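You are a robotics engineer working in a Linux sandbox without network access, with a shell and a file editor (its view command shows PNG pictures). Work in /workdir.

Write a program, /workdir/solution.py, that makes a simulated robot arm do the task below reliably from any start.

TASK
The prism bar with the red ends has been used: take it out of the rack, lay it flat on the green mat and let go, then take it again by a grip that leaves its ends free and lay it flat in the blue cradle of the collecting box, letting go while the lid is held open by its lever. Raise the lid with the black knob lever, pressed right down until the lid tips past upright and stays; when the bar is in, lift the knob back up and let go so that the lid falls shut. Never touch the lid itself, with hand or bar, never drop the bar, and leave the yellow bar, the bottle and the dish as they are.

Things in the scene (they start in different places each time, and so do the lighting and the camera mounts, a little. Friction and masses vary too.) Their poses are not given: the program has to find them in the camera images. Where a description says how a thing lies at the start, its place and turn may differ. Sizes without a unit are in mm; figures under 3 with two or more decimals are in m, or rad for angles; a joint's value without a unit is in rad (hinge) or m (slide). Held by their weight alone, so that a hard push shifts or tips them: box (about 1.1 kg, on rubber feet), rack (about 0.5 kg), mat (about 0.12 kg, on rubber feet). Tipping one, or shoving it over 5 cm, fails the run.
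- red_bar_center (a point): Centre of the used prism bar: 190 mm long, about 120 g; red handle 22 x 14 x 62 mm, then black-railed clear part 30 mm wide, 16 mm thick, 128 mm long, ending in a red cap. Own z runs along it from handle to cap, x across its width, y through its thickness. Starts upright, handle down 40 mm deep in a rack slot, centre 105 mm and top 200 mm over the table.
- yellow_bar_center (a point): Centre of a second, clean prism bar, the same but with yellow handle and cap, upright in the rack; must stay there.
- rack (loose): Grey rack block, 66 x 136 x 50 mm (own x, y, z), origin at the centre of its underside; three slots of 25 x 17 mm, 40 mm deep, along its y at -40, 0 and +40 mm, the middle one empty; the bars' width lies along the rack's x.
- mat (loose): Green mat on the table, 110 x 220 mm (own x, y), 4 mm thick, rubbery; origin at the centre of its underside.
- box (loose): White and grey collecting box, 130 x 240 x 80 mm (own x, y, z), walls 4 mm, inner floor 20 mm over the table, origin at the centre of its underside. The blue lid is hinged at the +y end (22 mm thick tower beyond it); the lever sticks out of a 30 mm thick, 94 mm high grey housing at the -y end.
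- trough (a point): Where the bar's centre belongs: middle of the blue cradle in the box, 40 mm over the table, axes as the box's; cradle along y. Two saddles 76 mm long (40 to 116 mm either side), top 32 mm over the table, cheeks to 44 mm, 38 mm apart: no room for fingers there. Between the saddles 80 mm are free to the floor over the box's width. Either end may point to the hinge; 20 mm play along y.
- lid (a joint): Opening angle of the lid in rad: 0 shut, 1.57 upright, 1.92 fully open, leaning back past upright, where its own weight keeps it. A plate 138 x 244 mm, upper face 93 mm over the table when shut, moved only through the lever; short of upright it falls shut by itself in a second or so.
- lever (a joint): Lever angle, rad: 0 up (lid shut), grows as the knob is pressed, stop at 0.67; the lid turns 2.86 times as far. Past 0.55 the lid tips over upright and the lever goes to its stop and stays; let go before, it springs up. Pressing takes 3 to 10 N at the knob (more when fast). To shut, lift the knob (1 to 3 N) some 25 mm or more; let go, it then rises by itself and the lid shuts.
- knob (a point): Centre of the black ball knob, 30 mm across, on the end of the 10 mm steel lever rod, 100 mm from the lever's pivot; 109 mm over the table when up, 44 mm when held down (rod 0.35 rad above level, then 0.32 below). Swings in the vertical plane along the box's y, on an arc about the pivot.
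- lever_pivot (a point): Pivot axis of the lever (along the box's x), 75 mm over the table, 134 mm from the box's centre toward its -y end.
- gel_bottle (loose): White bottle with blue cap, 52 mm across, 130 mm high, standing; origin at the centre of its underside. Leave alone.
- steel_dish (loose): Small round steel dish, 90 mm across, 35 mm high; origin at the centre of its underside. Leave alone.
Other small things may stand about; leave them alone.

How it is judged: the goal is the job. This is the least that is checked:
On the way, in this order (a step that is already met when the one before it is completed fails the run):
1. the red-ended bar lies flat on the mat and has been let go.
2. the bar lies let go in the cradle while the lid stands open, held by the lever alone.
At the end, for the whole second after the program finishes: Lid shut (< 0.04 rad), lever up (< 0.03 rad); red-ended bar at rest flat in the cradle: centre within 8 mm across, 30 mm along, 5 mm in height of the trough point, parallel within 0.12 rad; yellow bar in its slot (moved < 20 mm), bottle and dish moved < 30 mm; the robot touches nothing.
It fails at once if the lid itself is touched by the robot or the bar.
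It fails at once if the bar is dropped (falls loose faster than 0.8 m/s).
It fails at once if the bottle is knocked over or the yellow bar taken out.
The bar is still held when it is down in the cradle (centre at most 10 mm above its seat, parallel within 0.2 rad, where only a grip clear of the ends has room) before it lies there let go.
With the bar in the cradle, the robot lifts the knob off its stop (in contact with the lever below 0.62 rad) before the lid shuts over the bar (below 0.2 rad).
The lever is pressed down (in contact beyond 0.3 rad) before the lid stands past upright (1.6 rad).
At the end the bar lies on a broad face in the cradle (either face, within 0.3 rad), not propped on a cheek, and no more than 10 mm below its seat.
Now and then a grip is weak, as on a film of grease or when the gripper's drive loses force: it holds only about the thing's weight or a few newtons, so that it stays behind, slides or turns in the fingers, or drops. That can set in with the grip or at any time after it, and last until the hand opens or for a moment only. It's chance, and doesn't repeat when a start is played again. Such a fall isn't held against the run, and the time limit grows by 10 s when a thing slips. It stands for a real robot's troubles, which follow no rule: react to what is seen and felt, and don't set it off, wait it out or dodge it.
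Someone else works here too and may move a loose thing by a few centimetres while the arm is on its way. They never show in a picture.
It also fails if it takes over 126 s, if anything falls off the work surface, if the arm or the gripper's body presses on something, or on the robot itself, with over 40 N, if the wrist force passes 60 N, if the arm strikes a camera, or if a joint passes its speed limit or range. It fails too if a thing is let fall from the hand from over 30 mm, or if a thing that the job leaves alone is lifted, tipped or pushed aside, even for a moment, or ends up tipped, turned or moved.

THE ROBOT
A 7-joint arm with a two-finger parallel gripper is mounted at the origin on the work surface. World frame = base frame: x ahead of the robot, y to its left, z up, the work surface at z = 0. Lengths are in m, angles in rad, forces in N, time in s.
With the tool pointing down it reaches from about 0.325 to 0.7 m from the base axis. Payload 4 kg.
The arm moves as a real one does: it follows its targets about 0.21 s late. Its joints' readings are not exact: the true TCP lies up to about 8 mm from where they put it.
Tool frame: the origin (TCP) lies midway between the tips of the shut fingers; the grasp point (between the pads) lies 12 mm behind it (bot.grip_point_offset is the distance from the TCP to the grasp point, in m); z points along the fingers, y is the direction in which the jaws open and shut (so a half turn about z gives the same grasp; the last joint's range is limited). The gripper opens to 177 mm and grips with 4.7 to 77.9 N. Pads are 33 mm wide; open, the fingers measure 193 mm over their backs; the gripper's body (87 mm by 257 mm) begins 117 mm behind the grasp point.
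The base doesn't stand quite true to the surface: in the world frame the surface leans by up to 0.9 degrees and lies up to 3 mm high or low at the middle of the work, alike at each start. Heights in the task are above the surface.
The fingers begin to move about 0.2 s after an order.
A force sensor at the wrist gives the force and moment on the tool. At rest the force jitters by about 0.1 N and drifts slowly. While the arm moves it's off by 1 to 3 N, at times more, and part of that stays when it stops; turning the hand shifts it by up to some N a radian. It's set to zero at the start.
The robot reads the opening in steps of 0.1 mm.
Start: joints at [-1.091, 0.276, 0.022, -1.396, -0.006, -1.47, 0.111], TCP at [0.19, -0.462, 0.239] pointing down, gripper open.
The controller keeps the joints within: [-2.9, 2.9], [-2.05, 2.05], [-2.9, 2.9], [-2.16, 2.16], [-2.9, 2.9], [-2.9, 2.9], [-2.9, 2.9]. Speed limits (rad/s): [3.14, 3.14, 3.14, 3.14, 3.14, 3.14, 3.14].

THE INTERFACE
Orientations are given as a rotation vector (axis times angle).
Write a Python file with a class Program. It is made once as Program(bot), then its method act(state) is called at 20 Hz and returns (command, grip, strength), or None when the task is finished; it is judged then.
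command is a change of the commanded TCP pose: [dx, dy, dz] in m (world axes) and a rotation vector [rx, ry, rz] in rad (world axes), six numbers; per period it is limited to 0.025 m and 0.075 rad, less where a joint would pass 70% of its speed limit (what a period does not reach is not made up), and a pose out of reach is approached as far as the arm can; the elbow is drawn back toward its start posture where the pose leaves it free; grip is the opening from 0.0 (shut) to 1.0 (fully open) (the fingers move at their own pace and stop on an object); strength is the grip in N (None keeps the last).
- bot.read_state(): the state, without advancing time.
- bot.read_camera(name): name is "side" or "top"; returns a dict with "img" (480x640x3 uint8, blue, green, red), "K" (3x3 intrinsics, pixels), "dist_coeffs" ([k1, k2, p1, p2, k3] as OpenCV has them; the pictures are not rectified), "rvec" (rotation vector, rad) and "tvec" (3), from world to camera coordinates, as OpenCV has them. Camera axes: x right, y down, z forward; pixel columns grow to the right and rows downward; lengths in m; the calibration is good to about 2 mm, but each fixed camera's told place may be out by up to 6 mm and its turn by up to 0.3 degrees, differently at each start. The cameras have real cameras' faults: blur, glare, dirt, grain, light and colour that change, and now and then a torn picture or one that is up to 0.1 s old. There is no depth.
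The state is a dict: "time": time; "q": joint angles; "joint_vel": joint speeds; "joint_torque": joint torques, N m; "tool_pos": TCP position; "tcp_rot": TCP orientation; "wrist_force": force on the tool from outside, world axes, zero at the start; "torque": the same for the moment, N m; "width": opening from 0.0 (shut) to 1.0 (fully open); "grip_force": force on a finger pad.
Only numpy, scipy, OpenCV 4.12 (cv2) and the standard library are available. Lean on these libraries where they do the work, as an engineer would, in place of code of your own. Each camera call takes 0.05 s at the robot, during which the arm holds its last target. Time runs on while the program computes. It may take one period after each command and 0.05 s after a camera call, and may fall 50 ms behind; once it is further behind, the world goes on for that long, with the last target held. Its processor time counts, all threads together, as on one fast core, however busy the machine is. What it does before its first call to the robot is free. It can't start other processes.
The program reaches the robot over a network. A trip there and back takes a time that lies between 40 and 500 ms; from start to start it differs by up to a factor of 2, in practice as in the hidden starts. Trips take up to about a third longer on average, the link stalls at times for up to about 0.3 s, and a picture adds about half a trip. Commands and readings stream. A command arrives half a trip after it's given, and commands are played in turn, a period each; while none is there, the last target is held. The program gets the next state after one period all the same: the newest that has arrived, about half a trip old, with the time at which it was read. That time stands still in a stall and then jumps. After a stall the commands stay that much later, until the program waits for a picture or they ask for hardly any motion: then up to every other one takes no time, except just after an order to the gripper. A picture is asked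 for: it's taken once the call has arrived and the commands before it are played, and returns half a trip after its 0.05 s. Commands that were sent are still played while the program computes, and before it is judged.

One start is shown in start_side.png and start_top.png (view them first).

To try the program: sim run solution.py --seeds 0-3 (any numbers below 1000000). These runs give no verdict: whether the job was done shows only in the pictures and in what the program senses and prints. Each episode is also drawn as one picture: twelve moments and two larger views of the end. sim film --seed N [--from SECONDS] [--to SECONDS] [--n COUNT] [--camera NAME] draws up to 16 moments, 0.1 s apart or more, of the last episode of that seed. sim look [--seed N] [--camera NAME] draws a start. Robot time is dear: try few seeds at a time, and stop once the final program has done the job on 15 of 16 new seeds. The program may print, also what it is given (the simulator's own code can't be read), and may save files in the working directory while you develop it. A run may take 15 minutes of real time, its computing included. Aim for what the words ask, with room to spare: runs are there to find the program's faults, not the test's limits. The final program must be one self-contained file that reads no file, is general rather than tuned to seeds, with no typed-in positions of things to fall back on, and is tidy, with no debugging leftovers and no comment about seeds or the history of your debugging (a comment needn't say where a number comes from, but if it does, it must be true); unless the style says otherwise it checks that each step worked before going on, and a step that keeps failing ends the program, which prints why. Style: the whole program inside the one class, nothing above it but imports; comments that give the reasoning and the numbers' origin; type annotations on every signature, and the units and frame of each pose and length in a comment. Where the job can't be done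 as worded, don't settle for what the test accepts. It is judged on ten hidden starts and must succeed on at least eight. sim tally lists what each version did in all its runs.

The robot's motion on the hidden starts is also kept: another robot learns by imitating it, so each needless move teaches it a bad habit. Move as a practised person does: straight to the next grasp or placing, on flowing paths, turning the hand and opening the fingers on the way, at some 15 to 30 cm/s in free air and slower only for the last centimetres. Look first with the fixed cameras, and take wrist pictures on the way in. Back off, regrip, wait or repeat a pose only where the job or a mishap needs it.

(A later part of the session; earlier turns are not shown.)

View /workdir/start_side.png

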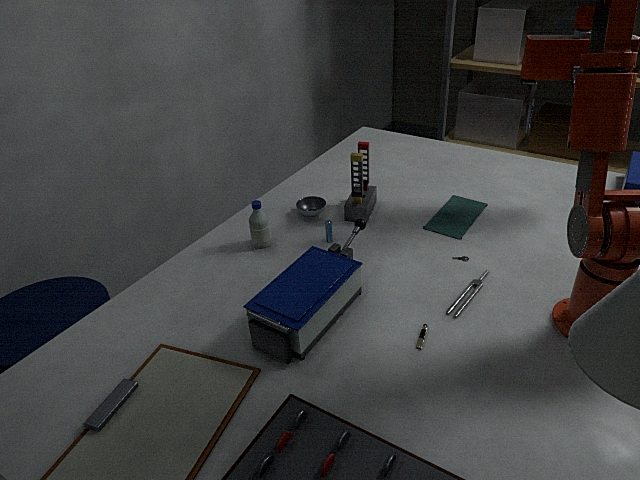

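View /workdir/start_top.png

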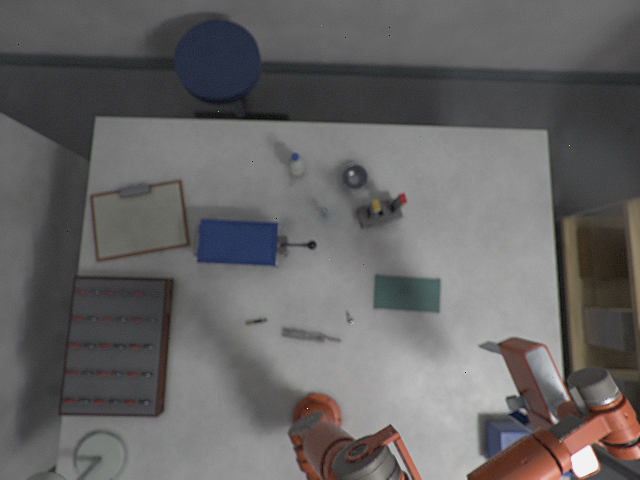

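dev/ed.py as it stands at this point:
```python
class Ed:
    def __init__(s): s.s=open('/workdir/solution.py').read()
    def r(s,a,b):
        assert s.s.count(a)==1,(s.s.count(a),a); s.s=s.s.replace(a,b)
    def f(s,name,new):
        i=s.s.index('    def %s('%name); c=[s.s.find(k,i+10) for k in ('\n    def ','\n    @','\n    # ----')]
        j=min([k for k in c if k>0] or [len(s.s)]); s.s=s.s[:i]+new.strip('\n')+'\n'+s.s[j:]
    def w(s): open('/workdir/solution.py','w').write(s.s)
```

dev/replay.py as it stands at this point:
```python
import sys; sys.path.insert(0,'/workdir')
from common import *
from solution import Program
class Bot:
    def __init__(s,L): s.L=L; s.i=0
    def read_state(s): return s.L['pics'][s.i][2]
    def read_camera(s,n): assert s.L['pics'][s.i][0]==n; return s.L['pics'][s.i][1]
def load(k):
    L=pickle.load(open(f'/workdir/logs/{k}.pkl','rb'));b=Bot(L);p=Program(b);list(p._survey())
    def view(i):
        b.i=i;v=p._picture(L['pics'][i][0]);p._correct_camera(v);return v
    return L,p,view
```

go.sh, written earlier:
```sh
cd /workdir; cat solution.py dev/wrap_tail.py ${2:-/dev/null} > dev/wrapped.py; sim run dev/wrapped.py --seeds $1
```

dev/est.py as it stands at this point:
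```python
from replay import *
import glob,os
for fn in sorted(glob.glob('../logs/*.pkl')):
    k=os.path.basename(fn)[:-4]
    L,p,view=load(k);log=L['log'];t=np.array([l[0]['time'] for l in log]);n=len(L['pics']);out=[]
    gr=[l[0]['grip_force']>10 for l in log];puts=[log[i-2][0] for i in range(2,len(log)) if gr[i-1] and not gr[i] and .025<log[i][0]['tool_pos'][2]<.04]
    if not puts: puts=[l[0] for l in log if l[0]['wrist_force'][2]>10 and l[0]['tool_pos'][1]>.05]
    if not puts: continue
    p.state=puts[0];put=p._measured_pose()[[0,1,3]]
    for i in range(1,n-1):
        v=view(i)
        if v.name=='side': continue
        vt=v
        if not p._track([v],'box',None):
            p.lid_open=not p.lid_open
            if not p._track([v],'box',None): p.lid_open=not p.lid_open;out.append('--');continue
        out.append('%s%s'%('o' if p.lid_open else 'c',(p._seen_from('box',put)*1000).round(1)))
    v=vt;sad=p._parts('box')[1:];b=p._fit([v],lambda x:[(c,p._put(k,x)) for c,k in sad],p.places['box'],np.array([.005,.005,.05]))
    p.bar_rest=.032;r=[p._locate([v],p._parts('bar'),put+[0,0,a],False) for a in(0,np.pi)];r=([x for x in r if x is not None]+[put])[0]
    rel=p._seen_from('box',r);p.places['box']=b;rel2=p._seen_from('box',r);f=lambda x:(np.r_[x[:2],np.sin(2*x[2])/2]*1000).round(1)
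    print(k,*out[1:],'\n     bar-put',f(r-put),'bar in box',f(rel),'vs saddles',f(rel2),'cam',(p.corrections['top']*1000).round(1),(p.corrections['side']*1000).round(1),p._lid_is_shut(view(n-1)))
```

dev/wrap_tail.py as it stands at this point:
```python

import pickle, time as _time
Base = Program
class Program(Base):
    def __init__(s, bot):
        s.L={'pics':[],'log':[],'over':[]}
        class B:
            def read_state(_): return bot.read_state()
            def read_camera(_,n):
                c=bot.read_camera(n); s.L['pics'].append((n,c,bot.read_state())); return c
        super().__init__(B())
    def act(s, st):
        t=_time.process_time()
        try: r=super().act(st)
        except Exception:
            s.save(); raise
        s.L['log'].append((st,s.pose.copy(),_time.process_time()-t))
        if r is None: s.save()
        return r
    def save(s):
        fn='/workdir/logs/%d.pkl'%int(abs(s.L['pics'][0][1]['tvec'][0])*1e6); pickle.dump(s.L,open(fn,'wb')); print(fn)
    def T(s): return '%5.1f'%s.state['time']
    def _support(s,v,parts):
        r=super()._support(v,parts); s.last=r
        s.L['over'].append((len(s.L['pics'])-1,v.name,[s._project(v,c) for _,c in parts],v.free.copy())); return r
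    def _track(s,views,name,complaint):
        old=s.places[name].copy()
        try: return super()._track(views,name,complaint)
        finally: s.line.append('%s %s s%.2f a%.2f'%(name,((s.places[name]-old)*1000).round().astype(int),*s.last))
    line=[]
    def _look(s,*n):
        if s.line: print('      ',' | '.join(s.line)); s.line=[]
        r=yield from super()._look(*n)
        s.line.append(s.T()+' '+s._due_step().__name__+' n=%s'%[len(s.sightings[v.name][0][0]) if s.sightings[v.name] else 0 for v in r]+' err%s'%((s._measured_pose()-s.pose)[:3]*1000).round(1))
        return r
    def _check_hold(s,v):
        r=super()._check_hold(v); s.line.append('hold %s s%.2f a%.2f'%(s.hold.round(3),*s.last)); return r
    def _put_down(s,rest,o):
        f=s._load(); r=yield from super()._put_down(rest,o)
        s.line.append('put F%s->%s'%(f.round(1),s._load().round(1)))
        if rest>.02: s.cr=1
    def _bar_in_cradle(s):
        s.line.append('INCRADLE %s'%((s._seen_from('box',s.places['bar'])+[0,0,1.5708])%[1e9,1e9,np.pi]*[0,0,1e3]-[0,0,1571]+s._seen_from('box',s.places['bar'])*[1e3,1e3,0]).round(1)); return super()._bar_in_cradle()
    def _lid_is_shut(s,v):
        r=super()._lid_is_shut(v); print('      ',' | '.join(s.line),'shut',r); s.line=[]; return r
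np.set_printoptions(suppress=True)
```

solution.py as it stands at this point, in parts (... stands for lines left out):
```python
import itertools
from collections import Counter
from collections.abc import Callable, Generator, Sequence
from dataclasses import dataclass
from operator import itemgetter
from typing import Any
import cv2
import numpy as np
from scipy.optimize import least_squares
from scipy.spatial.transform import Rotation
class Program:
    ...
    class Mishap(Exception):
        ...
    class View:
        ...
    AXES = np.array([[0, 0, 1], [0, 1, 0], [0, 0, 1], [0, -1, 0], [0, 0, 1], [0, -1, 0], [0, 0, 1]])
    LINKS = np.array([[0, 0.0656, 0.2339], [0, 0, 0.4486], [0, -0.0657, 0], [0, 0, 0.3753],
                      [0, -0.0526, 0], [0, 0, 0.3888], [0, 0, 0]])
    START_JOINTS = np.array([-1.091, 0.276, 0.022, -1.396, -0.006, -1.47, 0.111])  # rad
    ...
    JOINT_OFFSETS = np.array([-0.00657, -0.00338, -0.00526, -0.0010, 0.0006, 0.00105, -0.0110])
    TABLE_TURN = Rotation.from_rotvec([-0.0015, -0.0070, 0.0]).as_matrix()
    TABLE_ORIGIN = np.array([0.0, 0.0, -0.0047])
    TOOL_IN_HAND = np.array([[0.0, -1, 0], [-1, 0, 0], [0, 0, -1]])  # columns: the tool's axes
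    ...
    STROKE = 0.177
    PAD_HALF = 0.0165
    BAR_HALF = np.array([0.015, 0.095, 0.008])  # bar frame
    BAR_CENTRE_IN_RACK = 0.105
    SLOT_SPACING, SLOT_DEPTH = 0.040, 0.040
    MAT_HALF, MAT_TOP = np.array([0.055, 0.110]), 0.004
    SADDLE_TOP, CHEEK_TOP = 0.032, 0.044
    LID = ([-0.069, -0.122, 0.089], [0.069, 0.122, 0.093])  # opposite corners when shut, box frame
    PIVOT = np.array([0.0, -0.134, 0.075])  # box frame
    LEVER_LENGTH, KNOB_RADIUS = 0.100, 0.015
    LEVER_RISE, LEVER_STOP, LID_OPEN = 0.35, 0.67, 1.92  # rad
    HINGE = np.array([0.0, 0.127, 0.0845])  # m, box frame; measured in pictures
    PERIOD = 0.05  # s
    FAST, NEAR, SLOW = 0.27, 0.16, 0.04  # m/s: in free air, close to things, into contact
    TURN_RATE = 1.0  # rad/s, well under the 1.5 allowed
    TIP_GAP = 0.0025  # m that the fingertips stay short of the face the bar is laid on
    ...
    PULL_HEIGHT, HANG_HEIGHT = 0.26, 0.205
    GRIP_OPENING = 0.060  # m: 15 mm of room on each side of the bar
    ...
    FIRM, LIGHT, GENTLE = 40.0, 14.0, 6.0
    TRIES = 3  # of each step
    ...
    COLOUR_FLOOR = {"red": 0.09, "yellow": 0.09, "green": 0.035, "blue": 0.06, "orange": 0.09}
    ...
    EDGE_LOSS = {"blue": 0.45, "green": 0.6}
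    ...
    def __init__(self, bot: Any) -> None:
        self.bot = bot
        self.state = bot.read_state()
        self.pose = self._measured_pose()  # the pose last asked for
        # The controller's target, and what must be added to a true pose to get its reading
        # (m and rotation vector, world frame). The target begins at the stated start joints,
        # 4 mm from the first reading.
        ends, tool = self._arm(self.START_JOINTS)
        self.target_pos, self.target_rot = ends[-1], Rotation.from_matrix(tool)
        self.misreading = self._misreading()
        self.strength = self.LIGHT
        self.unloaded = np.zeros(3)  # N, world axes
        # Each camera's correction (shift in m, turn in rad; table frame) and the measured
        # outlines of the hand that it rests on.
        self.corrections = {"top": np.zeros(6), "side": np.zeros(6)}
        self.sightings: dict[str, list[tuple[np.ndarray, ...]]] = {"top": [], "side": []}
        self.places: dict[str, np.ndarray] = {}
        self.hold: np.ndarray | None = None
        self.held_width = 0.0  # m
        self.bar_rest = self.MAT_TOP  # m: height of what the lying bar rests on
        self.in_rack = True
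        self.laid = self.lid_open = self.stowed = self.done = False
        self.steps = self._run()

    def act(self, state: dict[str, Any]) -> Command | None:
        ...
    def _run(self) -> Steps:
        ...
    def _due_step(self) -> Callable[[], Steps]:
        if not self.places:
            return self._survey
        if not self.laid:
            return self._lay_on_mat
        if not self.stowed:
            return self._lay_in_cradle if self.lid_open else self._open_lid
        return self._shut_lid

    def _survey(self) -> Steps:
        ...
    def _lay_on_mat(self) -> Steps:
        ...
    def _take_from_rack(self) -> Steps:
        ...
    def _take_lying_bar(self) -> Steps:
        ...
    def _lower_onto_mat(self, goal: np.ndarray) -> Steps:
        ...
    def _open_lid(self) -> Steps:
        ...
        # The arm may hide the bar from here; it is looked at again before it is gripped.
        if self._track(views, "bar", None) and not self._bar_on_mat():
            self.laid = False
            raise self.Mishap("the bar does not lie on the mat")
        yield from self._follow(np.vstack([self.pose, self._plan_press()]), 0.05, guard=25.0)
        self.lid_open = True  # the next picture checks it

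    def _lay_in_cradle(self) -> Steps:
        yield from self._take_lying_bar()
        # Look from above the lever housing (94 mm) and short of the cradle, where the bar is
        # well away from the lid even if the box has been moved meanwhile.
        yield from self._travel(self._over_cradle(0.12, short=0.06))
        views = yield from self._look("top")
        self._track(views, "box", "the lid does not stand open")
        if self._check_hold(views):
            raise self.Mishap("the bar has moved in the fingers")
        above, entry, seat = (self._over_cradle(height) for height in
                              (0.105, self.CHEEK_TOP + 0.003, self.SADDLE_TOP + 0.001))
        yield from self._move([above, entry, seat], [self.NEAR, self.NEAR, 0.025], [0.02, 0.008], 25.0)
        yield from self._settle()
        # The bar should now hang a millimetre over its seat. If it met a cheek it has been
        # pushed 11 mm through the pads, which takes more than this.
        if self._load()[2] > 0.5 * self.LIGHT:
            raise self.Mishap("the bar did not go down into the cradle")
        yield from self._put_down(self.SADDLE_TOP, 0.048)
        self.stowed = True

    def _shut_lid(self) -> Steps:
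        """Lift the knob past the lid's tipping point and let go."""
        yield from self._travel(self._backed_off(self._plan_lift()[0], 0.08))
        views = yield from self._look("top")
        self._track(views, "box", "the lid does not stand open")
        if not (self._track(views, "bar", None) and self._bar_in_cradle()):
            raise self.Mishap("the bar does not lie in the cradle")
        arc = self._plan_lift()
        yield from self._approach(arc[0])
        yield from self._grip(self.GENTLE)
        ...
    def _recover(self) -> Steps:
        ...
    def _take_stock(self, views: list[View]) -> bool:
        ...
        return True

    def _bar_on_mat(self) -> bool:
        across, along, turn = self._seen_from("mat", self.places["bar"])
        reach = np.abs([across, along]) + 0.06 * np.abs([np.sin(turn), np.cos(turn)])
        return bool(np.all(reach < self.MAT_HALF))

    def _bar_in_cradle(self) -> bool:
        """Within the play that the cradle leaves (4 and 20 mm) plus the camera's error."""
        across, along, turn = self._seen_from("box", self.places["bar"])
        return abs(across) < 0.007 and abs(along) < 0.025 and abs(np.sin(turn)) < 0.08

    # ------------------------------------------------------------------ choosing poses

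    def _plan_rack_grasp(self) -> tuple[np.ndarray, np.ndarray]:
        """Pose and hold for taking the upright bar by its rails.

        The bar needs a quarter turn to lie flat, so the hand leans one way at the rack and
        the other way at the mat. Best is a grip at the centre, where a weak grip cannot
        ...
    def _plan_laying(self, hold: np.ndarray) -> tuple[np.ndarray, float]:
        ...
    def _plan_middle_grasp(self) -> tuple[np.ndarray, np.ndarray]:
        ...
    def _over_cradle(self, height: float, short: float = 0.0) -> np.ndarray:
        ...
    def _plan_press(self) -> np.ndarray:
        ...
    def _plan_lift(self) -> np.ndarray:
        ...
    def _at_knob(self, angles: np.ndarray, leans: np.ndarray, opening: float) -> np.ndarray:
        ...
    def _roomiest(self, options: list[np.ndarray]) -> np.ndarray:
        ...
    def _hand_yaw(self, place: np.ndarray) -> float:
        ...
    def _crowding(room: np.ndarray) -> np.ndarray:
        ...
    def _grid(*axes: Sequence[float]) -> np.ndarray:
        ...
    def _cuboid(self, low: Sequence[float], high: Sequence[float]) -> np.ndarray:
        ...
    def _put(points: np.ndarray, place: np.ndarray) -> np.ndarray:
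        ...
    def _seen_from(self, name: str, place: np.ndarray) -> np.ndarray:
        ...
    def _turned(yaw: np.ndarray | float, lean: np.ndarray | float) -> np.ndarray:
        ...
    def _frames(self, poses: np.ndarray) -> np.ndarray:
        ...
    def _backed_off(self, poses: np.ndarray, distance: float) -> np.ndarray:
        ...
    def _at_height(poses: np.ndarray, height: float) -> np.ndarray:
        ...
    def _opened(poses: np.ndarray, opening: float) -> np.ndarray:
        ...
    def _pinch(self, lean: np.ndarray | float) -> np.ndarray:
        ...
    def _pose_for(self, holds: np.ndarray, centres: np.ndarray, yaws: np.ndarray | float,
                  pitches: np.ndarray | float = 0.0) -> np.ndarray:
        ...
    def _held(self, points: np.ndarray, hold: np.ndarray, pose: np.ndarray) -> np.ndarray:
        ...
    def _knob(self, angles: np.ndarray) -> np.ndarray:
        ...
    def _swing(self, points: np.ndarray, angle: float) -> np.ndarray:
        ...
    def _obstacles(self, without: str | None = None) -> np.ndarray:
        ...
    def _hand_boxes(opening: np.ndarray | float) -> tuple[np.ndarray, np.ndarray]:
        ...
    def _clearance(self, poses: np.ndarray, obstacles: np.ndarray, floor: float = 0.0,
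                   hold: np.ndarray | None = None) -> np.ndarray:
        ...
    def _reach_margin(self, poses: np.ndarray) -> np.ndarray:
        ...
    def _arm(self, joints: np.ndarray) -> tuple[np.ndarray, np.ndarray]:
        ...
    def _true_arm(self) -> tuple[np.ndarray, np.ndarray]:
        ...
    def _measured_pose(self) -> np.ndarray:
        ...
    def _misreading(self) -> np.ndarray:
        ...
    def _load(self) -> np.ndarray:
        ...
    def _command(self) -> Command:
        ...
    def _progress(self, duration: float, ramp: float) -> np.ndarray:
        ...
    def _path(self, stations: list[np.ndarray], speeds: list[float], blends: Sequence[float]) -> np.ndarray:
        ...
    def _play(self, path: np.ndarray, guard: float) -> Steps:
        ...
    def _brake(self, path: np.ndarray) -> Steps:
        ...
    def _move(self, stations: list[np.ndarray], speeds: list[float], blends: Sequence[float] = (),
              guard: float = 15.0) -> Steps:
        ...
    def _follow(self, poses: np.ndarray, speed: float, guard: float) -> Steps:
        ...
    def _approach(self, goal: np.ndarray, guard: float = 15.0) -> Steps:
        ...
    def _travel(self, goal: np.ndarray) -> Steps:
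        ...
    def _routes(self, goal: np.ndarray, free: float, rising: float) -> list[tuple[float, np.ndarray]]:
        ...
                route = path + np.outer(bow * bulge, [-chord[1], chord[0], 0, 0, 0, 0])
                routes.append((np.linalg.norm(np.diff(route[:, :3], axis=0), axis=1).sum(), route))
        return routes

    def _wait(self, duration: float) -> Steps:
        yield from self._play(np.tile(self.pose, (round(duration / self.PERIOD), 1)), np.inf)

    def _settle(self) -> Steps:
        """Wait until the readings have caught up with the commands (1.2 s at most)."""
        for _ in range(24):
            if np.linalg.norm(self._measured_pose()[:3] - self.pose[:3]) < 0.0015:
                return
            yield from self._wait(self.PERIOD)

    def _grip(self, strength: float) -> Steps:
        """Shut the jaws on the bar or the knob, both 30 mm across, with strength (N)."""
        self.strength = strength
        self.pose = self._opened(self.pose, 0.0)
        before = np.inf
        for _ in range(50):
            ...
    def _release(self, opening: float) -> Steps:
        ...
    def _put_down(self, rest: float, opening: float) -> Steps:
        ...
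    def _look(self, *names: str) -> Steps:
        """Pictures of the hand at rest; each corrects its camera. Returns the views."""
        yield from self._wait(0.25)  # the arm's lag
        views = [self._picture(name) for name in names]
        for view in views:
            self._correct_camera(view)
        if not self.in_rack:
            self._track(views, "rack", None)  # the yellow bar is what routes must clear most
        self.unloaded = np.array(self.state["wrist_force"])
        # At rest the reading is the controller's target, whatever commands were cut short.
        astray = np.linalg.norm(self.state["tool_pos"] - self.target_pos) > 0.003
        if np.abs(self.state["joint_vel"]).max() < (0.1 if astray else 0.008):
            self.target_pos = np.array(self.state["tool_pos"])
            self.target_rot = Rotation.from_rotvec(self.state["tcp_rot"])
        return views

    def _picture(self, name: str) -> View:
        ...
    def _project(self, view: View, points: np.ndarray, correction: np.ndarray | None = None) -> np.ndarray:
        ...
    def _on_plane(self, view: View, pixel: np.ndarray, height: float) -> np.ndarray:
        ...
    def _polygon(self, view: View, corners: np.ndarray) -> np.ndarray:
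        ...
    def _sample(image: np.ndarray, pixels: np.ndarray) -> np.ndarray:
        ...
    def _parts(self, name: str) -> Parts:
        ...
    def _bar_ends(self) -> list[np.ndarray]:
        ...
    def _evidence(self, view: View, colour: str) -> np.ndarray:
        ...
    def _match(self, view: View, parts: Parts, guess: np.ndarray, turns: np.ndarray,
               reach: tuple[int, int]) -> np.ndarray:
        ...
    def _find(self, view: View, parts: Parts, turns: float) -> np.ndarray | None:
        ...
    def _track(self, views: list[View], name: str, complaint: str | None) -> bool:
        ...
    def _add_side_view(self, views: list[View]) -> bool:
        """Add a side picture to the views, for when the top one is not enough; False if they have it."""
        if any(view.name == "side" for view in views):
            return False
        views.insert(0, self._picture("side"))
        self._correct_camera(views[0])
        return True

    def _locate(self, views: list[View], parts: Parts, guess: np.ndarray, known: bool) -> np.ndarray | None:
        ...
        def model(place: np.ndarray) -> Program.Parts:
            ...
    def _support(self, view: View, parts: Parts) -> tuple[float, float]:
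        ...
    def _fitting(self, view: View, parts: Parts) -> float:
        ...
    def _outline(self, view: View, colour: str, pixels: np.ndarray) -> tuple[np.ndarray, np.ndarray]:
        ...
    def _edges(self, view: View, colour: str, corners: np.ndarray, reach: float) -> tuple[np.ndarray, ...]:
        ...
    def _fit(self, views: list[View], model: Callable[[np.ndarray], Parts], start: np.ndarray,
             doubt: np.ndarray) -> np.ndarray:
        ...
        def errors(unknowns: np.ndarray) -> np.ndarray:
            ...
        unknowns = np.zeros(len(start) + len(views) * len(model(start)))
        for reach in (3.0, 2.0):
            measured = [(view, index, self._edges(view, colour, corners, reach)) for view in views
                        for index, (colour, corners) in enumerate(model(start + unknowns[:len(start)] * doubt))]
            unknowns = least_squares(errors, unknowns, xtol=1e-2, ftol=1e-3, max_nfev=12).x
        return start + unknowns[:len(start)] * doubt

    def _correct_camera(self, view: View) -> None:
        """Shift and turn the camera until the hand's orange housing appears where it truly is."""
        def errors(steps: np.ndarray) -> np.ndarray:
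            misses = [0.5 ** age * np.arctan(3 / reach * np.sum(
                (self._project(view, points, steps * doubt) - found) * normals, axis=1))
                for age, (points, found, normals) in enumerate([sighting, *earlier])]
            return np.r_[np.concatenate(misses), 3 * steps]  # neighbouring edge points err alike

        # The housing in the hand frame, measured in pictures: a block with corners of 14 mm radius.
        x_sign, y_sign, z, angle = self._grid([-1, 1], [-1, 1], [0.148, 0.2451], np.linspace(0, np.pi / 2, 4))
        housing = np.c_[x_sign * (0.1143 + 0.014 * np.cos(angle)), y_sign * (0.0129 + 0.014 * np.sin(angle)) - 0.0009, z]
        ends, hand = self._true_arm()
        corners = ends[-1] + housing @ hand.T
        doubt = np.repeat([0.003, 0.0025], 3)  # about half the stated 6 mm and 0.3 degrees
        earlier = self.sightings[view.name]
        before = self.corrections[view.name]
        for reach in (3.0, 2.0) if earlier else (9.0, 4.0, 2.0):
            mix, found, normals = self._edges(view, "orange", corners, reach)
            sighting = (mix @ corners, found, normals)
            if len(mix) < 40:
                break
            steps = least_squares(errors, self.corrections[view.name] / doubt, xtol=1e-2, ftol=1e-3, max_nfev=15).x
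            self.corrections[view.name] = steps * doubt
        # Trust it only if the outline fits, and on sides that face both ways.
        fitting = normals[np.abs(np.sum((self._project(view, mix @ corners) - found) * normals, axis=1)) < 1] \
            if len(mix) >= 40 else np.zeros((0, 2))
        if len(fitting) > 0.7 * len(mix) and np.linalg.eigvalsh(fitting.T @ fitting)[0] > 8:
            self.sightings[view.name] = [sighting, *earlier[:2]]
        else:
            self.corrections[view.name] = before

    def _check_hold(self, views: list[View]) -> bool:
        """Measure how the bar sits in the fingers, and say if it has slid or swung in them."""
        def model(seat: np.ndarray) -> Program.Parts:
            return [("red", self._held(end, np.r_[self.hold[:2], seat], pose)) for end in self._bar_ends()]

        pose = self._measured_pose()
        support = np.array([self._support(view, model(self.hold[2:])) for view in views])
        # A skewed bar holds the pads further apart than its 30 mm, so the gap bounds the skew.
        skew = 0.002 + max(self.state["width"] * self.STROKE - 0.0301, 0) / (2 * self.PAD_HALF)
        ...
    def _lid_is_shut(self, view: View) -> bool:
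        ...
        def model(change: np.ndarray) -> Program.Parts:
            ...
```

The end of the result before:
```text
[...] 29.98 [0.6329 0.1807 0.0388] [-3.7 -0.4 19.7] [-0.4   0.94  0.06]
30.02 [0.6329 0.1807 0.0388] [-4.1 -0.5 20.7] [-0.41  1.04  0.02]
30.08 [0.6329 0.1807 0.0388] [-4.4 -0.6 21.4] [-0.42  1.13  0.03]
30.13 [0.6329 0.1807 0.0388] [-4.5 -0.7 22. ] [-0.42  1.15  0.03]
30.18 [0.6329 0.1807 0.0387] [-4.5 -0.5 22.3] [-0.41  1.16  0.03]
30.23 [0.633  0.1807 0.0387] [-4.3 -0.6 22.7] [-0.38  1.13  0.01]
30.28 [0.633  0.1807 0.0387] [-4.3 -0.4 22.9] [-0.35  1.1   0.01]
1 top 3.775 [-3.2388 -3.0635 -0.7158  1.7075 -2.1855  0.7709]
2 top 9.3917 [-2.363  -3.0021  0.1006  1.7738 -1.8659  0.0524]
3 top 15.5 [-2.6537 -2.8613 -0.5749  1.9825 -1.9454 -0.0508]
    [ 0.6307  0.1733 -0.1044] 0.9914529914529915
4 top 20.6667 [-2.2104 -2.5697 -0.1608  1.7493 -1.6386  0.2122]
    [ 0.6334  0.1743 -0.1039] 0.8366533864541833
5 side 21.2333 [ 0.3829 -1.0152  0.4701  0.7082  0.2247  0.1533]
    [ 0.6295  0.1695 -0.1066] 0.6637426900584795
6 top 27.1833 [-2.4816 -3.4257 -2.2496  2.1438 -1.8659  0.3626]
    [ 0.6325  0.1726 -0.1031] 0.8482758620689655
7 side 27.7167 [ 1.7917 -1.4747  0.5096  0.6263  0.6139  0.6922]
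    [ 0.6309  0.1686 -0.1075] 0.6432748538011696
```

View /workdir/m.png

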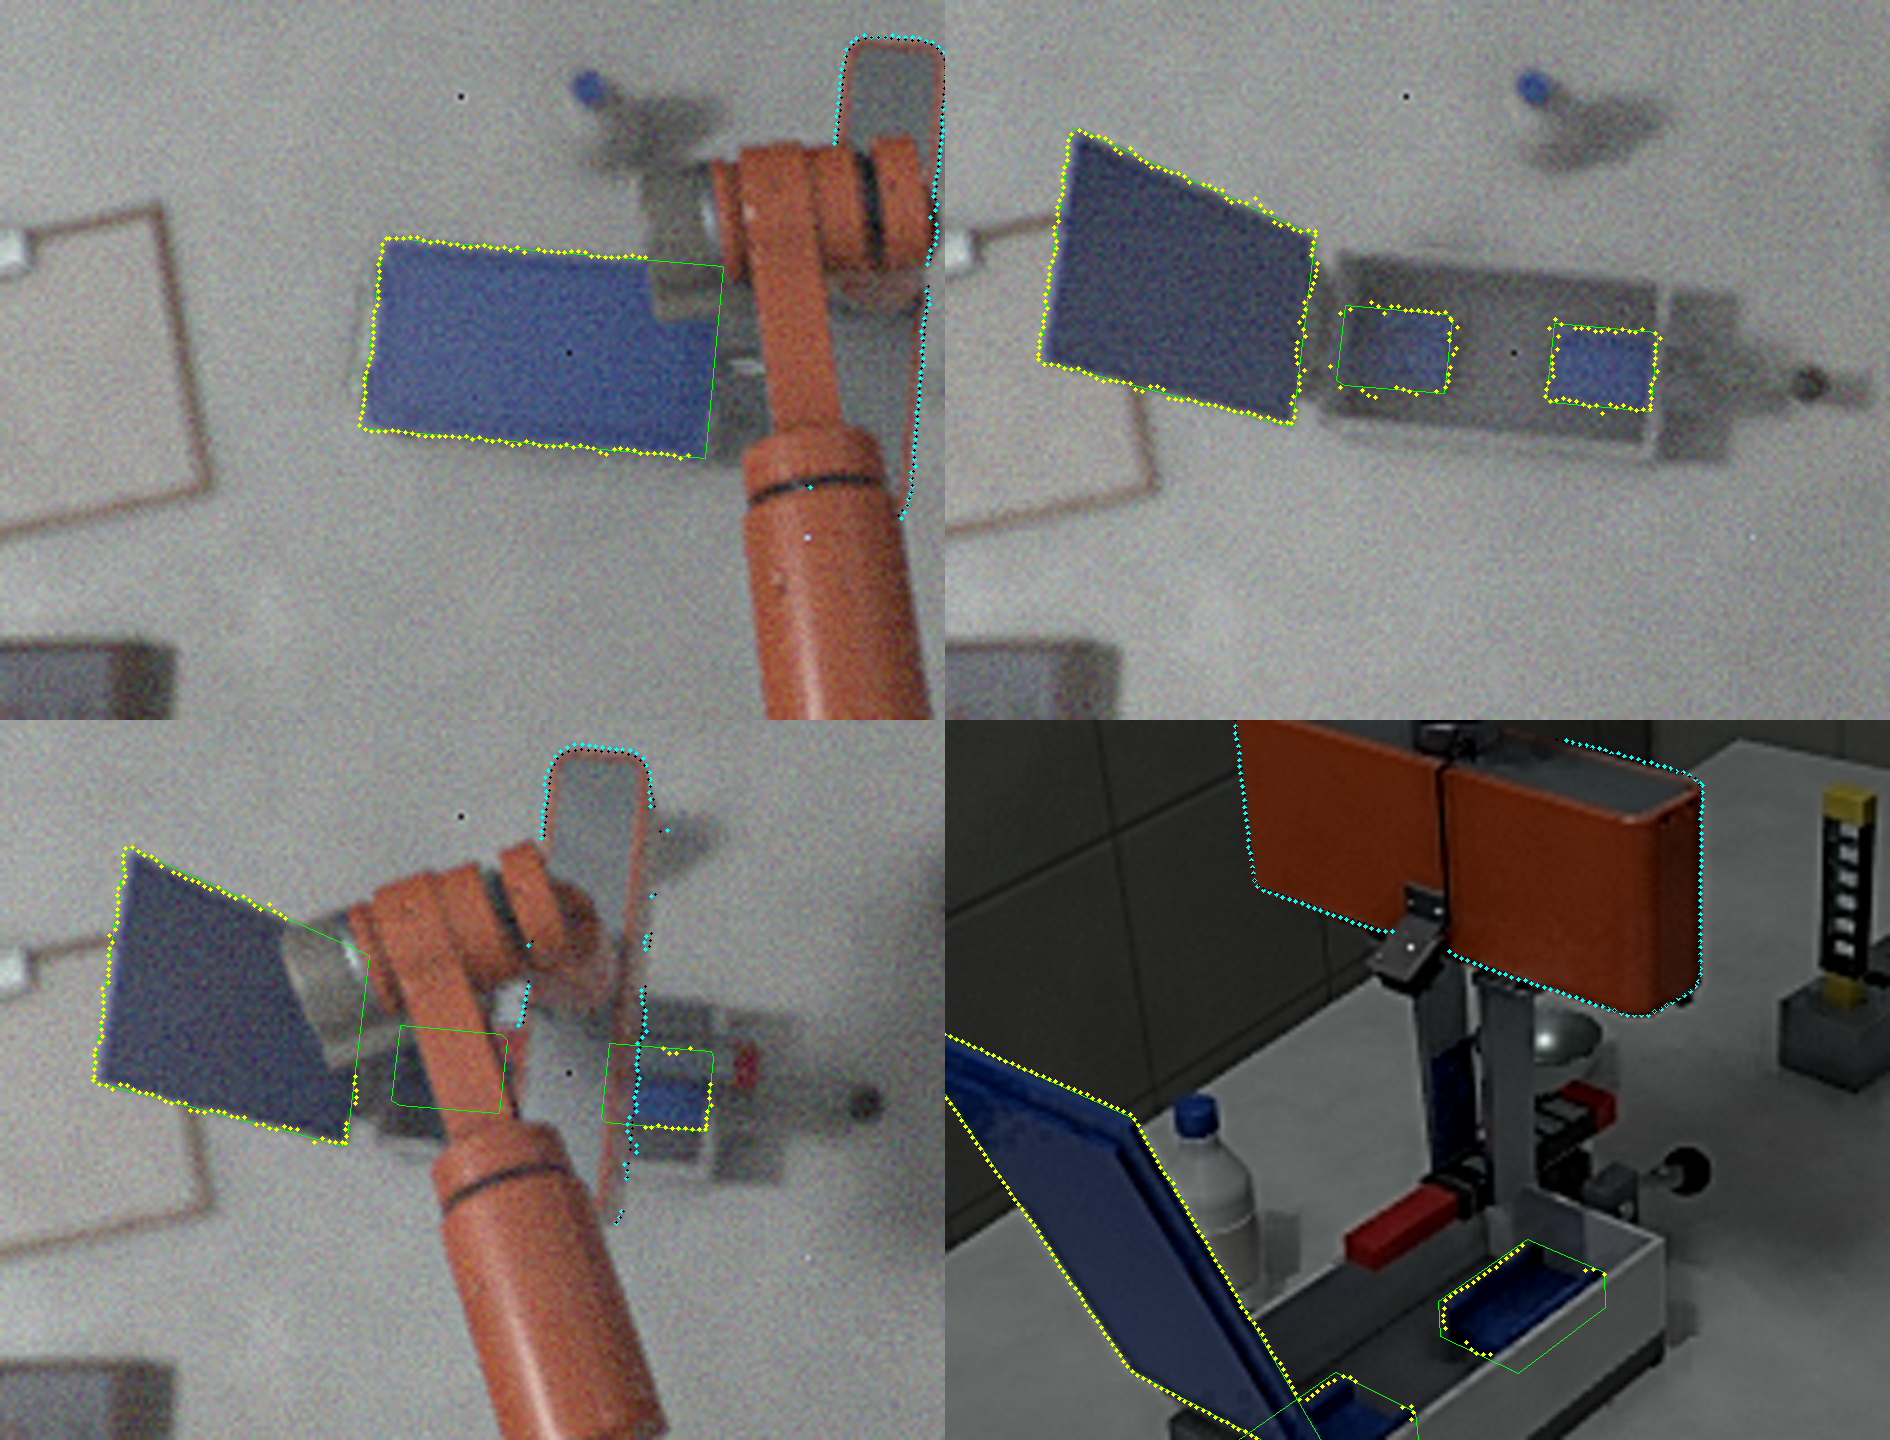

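```bash
cd /workdir/dev; python3 - <<'EOF'
from ed import Ed
e=Ed()
e.f('_correct_camera','''
    def _correct_camera(self, view: View) -> None:
        """Shift and turn the camera until the hand's orange housing appears where it truly is."""
        def errors(unknowns: np.ndarray) -> np.ndarray:
            # As with any part, blur makes the housing look a little larger or smaller each time.
            misses = [np.sum((self._project(view, points, unknowns[:6] * doubt) - found) * normals, axis=1) + 0.4 * swell
                      for (points, found, normals), swell in zip(sightings, unknowns[6:])]
            weight = reach / 6  # neighbouring edge points err alike, so each counts for less
            return np.r_[weight * np.arctan(3 * np.concatenate(misses) / reach), unknowns]

        # The housing (m, hand frame), measured in pictures: a block with corners of 14 mm radius.
        x_sign, y_sign, z, angle = self._grid([-1, 1], [-1, 1], [0.148, 0.2451], np.linspace(0, np.pi / 2, 4))
        housing = np.c_[x_sign * (0.1143 + 0.014 * np.cos(angle)),
                        y_sign * (0.0129 + 0.014 * np.sin(angle)) - 0.0009, z]
        ends, hand = self._true_arm()
        corners = ends[-1] + housing @ hand.T
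        doubt = np.repeat([0.003, 0.0025], 3)  # m, rad: about half the stated 6 mm and 0.3 degrees
        earlier, before = self.sightings[view.name], self.corrections[view.name]
        for reach in (2.5,) if earlier else (9.0, 4.0, 2.5):
            mix, found, normals = self._edges(view, "orange", corners, reach)
            sightings = [(mix @ corners, found, normals), *earlier[:5]]
            if len(mix) < 40:
                self.corrections[view.name] = before
                return
            start = np.r_[self.corrections[view.name] / doubt, np.zeros(len(sightings))]
            result = least_squares(errors, start, xtol=1e-2, ftol=1e-3, max_nfev=15)
            self.corrections[view.name] = result.x[:6] * doubt
        # Trust it only if the outline fits, and on sides that face both ways.
        normals = normals[np.abs(np.sum((self._project(view, mix @ corners) - found) * normals, axis=1)) < 1.2]
        if len(normals) < 0.7 * len(mix) or np.linalg.eigvalsh(normals.T @ normals)[0] < 8:
            self.corrections[view.name] = before
            return
        self.sightings[view.name] = sightings
        self.leeway[view.name] = doubt[:, None] * np.linalg.cholesky(np.linalg.inv(result.jac.T @ result.jac)[:6, :6])
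''')
e.r('''        self.sightings: dict''','''        self.leeway = {name: np.diag(np.repeat([0.003, 0.0025], 3)) for name in self.corrections}
        self.sightings: dict''')
e.w()
EOF
export OPENBLAS_NUM_THREADS=1; cat > est2.py <<'E'
from replay import *
import glob,os,time
from scipy.optimize import least_squares
def joint(p,views,model,start,doubt,k=1.):
    n=len(start)
    def errors(u):
        parts=model(start+u[:n]*doubt);cs={v.name:p.corrections[v.name]+k*p.leeway[v.name]@u[n+6*i:n+6*i+6] for i,v in enumerate(views)}
        m=[np.sum((mix@p._project(v,parts[i][1],cs[v.name])-f)*nn,axis=1)+.3*s for (v,i,(mix,f,nn)),s in zip(meas,u[n+6*len(views):])]
        return np.r_[.5*np.arctan(2*np.concatenate(m)/reach),u]
    u=np.zeros(n+6*len(views)+len(views)*len(model(start)))
    for reach in(3.,2.):
        meas=[(v,i,p._edges(v,c,x,reach)) for v in views for i,(c,x) in enumerate(model(start+u[:n]*doubt))]
        u=least_squares(errors,u,xtol=1e-2,ftol=1e-3,max_nfev=12).x
    return start+u[:n]*doubt
R=[]
for fn in sorted(glob.glob('../logs/*.pkl')):
    k=os.path.basename(fn)[:-4]
    if k in('20304',): continue
    L,p,view=load(k);log=L['log'];n=len(L['pics'])
    gr=[l[0]['grip_force']>10 for l in log];puts=[log[i-2][0] for i in range(2,len(log)) if gr[i-1] and not gr[i] and .025<log[i][0]['tool_pos'][2]<.04]
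    if k=='25570': puts=[l[0] for l in log if l[0]['wrist_force'][2]>3 and l[0]['tool_pos'][1]>.05]
    p.state=puts[0];put=p._measured_pose()[[0,1,3]];pair={};est=None
    for i in range(1,n-1):
        st=L['pics'][i][2];l5=10<st['grip_force']<20 and st['tool_pos'][1]>-.05 and st['tool_pos'][2]<.15
        if L['pics'][i][0]=='side' and not l5: continue
        v=view(i)
        if l5: pair[v.name]=v
        if v.name=='top':
            vt=v
            if not p._track([v],'box',None): p.lid_open=True;p._track([v],'box',None)
        if len(pair)==2 and (est is None or k=='22089'):
            P=p._parts('box');M=lambda x:[(c,p._put(q,x)) for c,q in P];b=p.places['box'].copy();D=np.array([.004,.004,.006]);vs=list(pair.values());pair={}
            est=[b,p._fit([vs[0] if vs[0].name=='side' else vs[1]],M,b,D),p._fit(vs,M,b,D),joint(p,[vt],M,b,D),joint(p,vs,M,b,D),joint(p,vs,M,b,D,2.)]
    p.bar_rest=.032;r=([x for x in [p._locate([vt],p._parts('bar'),put+[0,0,a],False) for a in(0,np.pi)] if x is not None]+[put])[0];rel=p._seen_from('box',r);o=[]
    for b in est: p.places['box']=b;o.append(p._seen_from('box',put)*1000)
    o=np.array(o);print(k,'truth x %.1f yaw %.0f'%(rel[0]*1000,np.sin(2*rel[2])*500),'bar-put %.1f'%((r-put)[0]*1000),'x',o[:,0].round(1),'y',o[:,1].round(1),'yaw',o[:,2].round(0))
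    if k not in('25570','22089'): R.append(o[:,0]-rel[0]*1000)
print('top side both jtop jboth jboth2',np.mean(R,0).round(2),np.std(R,0).round(2))
E
python3 est2.py
```

```text
10522 truth x -1.6 yaw 3 bar-put -0.1 x [-1.8  0.5 -0.9 -1.8 -0.9 -0.9] y [-2.2 -3.5 -2.5 -2.2 -2.4 -2.3] yaw [2. 1. 4. 2. 3. 2.]
12045 truth x -0.7 yaw -1 bar-put -0.2 x [-1.3  0.7  0.2 -1.3 -0.4 -0.4] y [0.3 0.9 0.8 0.4 0.8 0.8] yaw [-2.  7.  5. -2.  1.  1.]
12601 truth x -2.5 yaw 5 bar-put -0.1 x [-1.7  1.9  0.8 -2.   0.4  0.3] y [1.4 2.  2.4 1.7 2.3 2. ] yaw [ 1. -0.  8.  1.  3.  3.]
16919 truth x -2.9 yaw 14 bar-put -1.5 x [-1.2 -2.6 -1.1 -1.2 -1.4 -1.5] y [0.2 0.9 0.4 0.2 0.2 0.2] yaw [ 3. 11.  6.  3.  5.  5.]
22089 truth x 0.2 yaw 26 bar-put -0.4 x [1.1 2.8 1.7 1.1 1.8 1.8] y [4.7 3.5 3.8 4.6 4.2 4.5] yaw [44. 47. 47. 45. 45. 44.]
25570 truth x 18.5 yaw -4 bar-put 8.2 x [4.4 5.6 6.  4.4 5.9 5.5] y [0.6 4.1 3.6 0.6 2.8 2.5] yaw [-2.  6.  4. -2.  2.  1.]
27958 truth x -1.5 yaw 39 bar-put -1.9 x [-0.2 -0.1  0.  -0.3  0.1  0.3] y [-2.7  0.5  0.1 -2.6 -0.6 -1. ] yaw [-1.  8.  4. -1.  2.  1.]
47799 truth x -2.9 yaw 4 bar-put -1.9 x [-1.6 -0.8 -0.5 -1.6 -0.7 -0.7] y [-0.3  0.9  0.6 -0.3  0.3  0.2] yaw [-4.  2.  0. -5. -2. -2.]
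4950 truth x -1.3 yaw 1 bar-put -1.3 x [-0.4 -0.8 -0.4 -0.4 -0.4 -0.6] y [-0.4 -2.1 -1.9 -0.3 -1.3 -0.9] yaw [3. 7. 5. 3. 5. 5.]
7767 truth x -1.4 yaw -2 bar-put 0.1 x [-1.3 -0.5 -1.2 -1.3 -1.  -0.9] y [-0.3  0.3  0.3 -0.4  0.4  0.4] yaw [-1. -3. -3. -2. -3. -3.]
top side both jtop jboth jboth2 [0.66 1.65 1.47 0.61 1.32 1.31] [0.75 1.22 0.97 0.74 0.86 0.84]
```

```bash
cd /workdir/dev; python3 - <<'EOF'
from ed import Ed
e=Ed()
e.r('''        self.leeway = {name: np.diag(np.repeat([0.003, 0.0025], 3)) for name in self.corrections}
''','')
e.r('''        self.leeway[view.name] = doubt[:, None] * np.linalg.cholesky(np.linalg.inv(result.jac.T @ result.jac)[:6, :6])
''','')
e.r('''            result = least_squares(errors, start, xtol=1e-2, ftol=1e-3, max_nfev=15)
            self.corrections[view.name] = result.x[:6] * doubt
''','''            self.corrections[view.name] = least_squares(errors, start, xtol=1e-2, ftol=1e-3, max_nfev=15).x[:6] * doubt
''')
e.f('_lay_in_cradle','''
    def _lay_in_cradle(self) -> Steps:
        yield from self._take_lying_bar()
        # Look from above the lever housing (94 mm) and short of the cradle, where the bar is
        # well away from the lid even if the box has been moved meanwhile.
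        yield from self._travel(self._over_cradle(0.0, -0.06, 0.12))
        views = yield from self._look("top")
        self._track(views, "box", "the lid does not stand open")
        if self._check_hold(views):
            raise self.Mishap("the bar has moved in the fingers")
        # The cheeks leave 4 mm on each side. If the bar lands on one, try beside it.
        above = self._over_cradle(0.0, 0.0, 0.105)
        for across in (0.0, -0.0035, 0.0035):
            entry = self._over_cradle(across, 0.0, self.CHEEK_TOP + 0.003)
            seat = self._over_cradle(across, 0.0, self.SADDLE_TOP + 0.001)
            yield from self._move([above, entry, seat], [self.NEAR, self.NEAR, 0.025], [0.02, 0.008], 45.0)
            yield from self._settle()
            if self._load()[2] < 10:  # N: levelling the bar takes about 5, a cheek gives 20 or more
                yield from self._put_down(self.SADDLE_TOP, 0.048)
                self.stowed = True
                return
            print("The bar has landed on a cheek of the cradle.")
            above = self._at_height(self.pose, self.pose[2] + 0.035)
        raise self.Mishap("the bar does not go down into the cradle")
''')
e.f('_over_cradle','''
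    def _over_cradle(self, across: float, along: float, height: float) -> np.ndarray:
        """Pose that has the middle of the held bar's underside at this point (m, box frame)."""
        box = self.places["box"]
        centre = self._put(np.array([across, along, height + self.BAR_HALF[2]]), box)
        return self._opened(self._pose_for(self.hold, centre, self._hand_yaw(box)), 0.0)
''')
e.f('_bar_in_cradle','''
    def _bar_in_cradle(self) -> bool:
        """Within the cradle's play: 4 mm at the cap and 20 mm along, plus the camera's error."""
        _, along, turn = self._seen_from("box", self.places["bar"])
        cap = self._seen_from("box", self._put(np.array([0, 0.085, 0]), self.places["bar"]))
        return abs(cap[0]) < 0.0055 and abs(along) < 0.025 and abs(np.sin(turn)) < 0.08
''')
e.f('_settle','''
    def _settle(self) -> Steps:
        """Wait until the readings have caught up with the commands, or 1 s if the hand is stopped."""
        for _ in range(20):
            if np.linalg.norm(self._measured_pose()[:3] - self.pose[:3]) < 0.0015:
                return
            yield from self._wait(self.PERIOD)
''')
e.w()
EOF
python3 - <<'E'
s=open('/workdir/dev/wrap_tail.py').read()
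s=s.replace("""        r=yield from super()._look(*n)
        s.line.append(""","""        r=yield from super()._look(*n); s.save(False)
        s.line.insert(0,""").replace("def save(s):","def save(s,pr=True):").replace("; print(fn)","\n        if pr: print(fn)")
s=s.replace("r=yield from super()._look(*n); s.save(False)","r=yield from super()._look(*n)")
s=s.replace("    def _bar_in_cradle","""    def _travel(s,g):
        t=_time.process_time();gen=super()._travel(g);c=next(gen);s.line.append('plan %.2f'%(_time.process_time()-t));yield c;yield from gen
    def _bar_in_cradle""")
open('/workdir/dev/wrap_tail.py','w').write(s)
E
cd ..; bash dev/go.sh 12-14;  bash dev/go.sh 16
```

```text
seed 12: ran (38.44 s, 0.72 s of it while the program computed)
  peaks (forces smoothed over 0.04 s; joint_speed as a share of its limit): {'wrist_N': 6.97, 'joint_speed': 0.36}
  printed:
           plan 0.00
             3.3 _lay_on_mat n=[174] err[1.4 0.  0.3] | rack [-2 -8  1] s1.00 a0.95 | plan 0.00
             9.1 _lay_on_mat n=[169] err[0.3 1.1 0.7] | rack [0 0 0] s1.00 a0.98 | mat [-1 -5  1] s1.00 a0.97 | hold [ 0.5    1.     0.002  0.001 -0.   ] s0.67 a0.92 | put F[-0.5  0.2 -1.3]->[0.2 0.1 0.4] | plan 0.06
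            14.8 _open_lid n=[75] err[ 0.8 -0.4  0.9] | rack [-1  1  0] s0.85 a0.97 | box [-1 -5  2] s0.99 a0.99 | mat [-1 -4  0] s1.00 a0.83 | bar [-1 -3  1] s1.00 a0.95 | plan 0.05
            19.7 _lay_in_cradle n=[109] err[0.3 0.4 0.6] | rack [1 0 0] s1.00 a0.97 | box [ 2 -1  3] s1.00 a0.99 | bar [0 0 0] s0.33 a0.94 | plan 0.08
            25.0 _lay_in_cradle n=[104] err[ 0.5 -1.3  0.5] | rack [0 0 0] s1.00 a0.97 | box [ 0  0 -2] s0.82 a0.95 | hold [ 0.     1.     0.002  0.003 -0.   ] s0.69 a0.95 | put F[-0.3 -0.3  0.2]->[-0.4 -0.3  1.7] | plan 0.03
            30.3 _shut_lid n=[78] err[-0.5  0.2 -0.1] | rack [0 1 0] s0.51 a0.94 | box [0 0 1] s1.00 a0.92 | bar [-1  1 -3] s1.00 a0.92 | INCRADLE [-1.5  1.1 -4.3]
            37.0 _shut_lid n=[149] err[-0.2 -0.1 -0.8] | rack [1 0 0] s1.00 a0.92 shut True
    Done: the bar lies in the cradle and the lid is shut.
    /workdir/logs/9017.pkl
seed 13: ran (40.71 s, 0.42 s of it while the program computed)
  peaks (forces smoothed over 0.04 s; joint_speed as a share of its limit): {'wrist_N': 15.83, 'joint_speed': 0.44}; upsets: ['mat was moved 32 mm at 1.7 s']
  printed:
           plan 0.00
             3.5 _lay_on_mat n=[166] err[ 0.4 -1.   1.2] | rack [-3 -6  0] s0.49 a0.81 | plan 0.00
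             9.1 _lay_on_mat n=[197] err[1.5 1.2 0.4] | rack [-1  0  0] s1.00 a0.87 | mat [-22 -34   4] s0.98 a0.83 | hold [-0.98  -1.     0.077  0.002  0.   ] s0.83 a0.87 | put F[-0.2  0.2 -0.4]->[-0.1  0.   1. ] | plan 0.02
            15.1 _open_lid n=[100] err[ 0.8 -1.   0.8] | rack [-1  0  0] s1.00 a0.88 | box [-5 -6  3] s0.89 a0.98 | mat [-1  0  1] s1.00 a0.78 | bar [0 0 3] s1.00 a0.92 | plan 0.02
            20.4 _lay_in_cradle n=[90] err[0.1 0.8 0.6] | rack [-1  0  0] s1.00 a0.88 | box [2 1 1] s1.00 a0.92 | bar [0 1 0] s0.63 a0.97 | plan 0.05
            26.5 _lay_in_cradle n=[78] err[ 1.4 -0.9  0.7] | rack [0 0 0] s1.00 a0.94 | box [-1  0  1] s0.75 a0.87 | hold [ 0.    -1.    -0.001 -0.002  0.   ] s0.30 a0.76 | put F[-0.3 -0.3 -0.5]->[ 0.  -0.4  0.5] | plan 0.03
            32.4 _shut_lid n=[130] err[-0.4  0.3  0.5] | rack [ 1 -1  0] s1.00 a0.83 | box [ 0 -1  0] s1.00 a0.84 | bar [1 0 0] s1.00 a0.96 | INCRADLE [ 0.6  1.1 -0.6]
            39.2 _shut_lid n=[163] err[-0.2  0.2 -0.5] | rack [0 0 0] s0.00 a0.00 shut True
    Done: the bar lies in the cradle and the lid is shut.
    /workdir/logs/25570.pkl
seed 14: ran (38.67 s, 0.63 s of it while the program computed)
  peaks (forces smoothed over 0.04 s; joint_speed as a share of its limit): {'wrist_N': 11.53, 'joint_speed': 0.4}
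  printed:
           plan 0.00
             3.6 _lay_on_mat n=[183] err[ 0.1 -0.7  0.5] | rack [ 0 -7  0] s0.53 a0.93 | plan 0.00
             9.1 _lay_on_mat n=[186] err[1.  1.  0.4] | rack [-1 -1  0] s1.00 a0.97 | mat [-3 -7 -2] s1.00 a0.85 | hold [-0.92  -1.     0.076  0.016 -0.001] s0.88 a0.78 | put F[-0.2 -0.4 -0.3]->[ 0.2 -0.2  1.7] | plan 0.04
            14.5 _open_lid n=[87] err[ 0.3 -0.7  0.6] | rack [0 0 0] s1.00 a0.96 | box [ 0 -7 -1] s0.85 a0.99 | mat [ 0 -1 -1] s1.00 a0.82 | bar [-1 -2  0] s1.00 a0.93 | plan 0.02
            19.6 _lay_in_cradle n=[87] err[0.2 0.6 0.6] | rack [0 0 0] s1.00 a0.96 | box [ 2 -1  1] s1.00 a0.98 | bar [0 0 0] s0.67 a0.97 | plan 0.06
            25.1 _lay_in_cradle n=[118] err[ 0.5 -1.5  0.3] | rack [0 0 0] s1.00 a0.98 | box [ 0 -1 -1] s0.79 a0.96 | hold [ 0.    -1.     0.002  0.003 -0.   ] s0.30 a0.87 | put F[ 0.4 -0.2  0.1]->[-0.1 -0.1  1.7] | plan 0.02
            30.6 _shut_lid n=[76] err[ 0.  -0.4  0.6] | rack [0 0 0] s0.13 a0.77 | box [0 0 2] s1.00 a0.92 | bar [-1 -1  0] s1.00 a0.97 | INCRADLE [-1.1 -0.5 -1.5]
            37.2 _shut_lid n=[114] err[-0.2 -0.1 -0.5] | rack [ 3 -1  0] s1.00 a0.81 shut True
    Done: the bar lies in the cradle and the lid is shut.
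    /workdir/logs/19777.pkl
seed 12 drawn, picture: /workdir/pics/film_47_12.png
seed 13 drawn, picture: /workdir/pics/film_47_13.png
seed 14 drawn, picture: /workdir/pics/film_47_14.png
3 run
seed 16: ran (40.77 s, 0.72 s of it while the program computed)
  peaks (forces smoothed over 0.04 s; joint_speed as a share of its limit): {'wrist_N': 8.33, 'joint_speed': 0.38}; upsets: ['mat was moved 20 mm at 2.0 s']
  printed:
           plan 0.01
             3.8 _lay_on_mat n=[186] err[ 0.2 -0.2  0.3] | rack [6 3 1] s0.66 a0.96 | plan 0.00
             9.5 _lay_on_mat n=[121] err[0.9 1.1 0.1] | rack [-1 -1  0] s1.00 a0.98 | mat [24 -2  1] s1.00 a0.78 | hold [-0.86  -1.     0.079  0.011 -0.001] s0.85 a0.85 | put F[ 0.5  0.5 -1. ]->[-0.2  0.2  1.3] | plan 0.06
            15.2 _open_lid n=[103] err[ 0.9 -0.7  1.1] | rack [0 0 0] s1.00 a0.99 | box [6 2 0] s0.86 a0.98 | mat [-1  0 -1] s1.00 a0.80 | bar [ 0 -1  0] s1.00 a0.87 | plan 0.06
            21.2 _lay_in_cradle n=[88] err[0.5 0.1 0.7] | rack [-1  0  0] s1.00 a1.00 | box [ 2 -1  7] s1.00 a0.99 | bar [ 1  1 -1] s0.65 a0.98 | plan 0.07
            26.7 _lay_in_cradle n=[111] err[ 1.9 -1.1  1.3] | rack [0 0 0] s1.00 a0.99 | box [-1  0 -2] s0.73 a0.93 | hold [ 0.    -1.     0.    -0.001  0.   ] s0.30 a0.94 | put F[ 0.1 -0.6 -0.2]->[-0.4 -0.5  1.3] | plan 0.02
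            32.4 _shut_lid n=[94] err[-0.1  0.3  0.5] | rack [-1  0  0] s0.21 a1.00 | box [ 0  0 -2] s1.00 a0.92 | bar [ 0 -1  1] s1.00 a0.92 | INCRADLE [ 0.4 -0.2  2. ]
            39.2 _shut_lid n=[139] err[-0.2  0.2 -0.5] | rack [ 3 -2  0] s1.00 a0.95 shut True
    Done: the bar lies in the cradle and the lid is shut.
    /workdir/logs/20304.pkl
seed 16 drawn, picture: /workdir/pics/film_48_16.png
1 run
```

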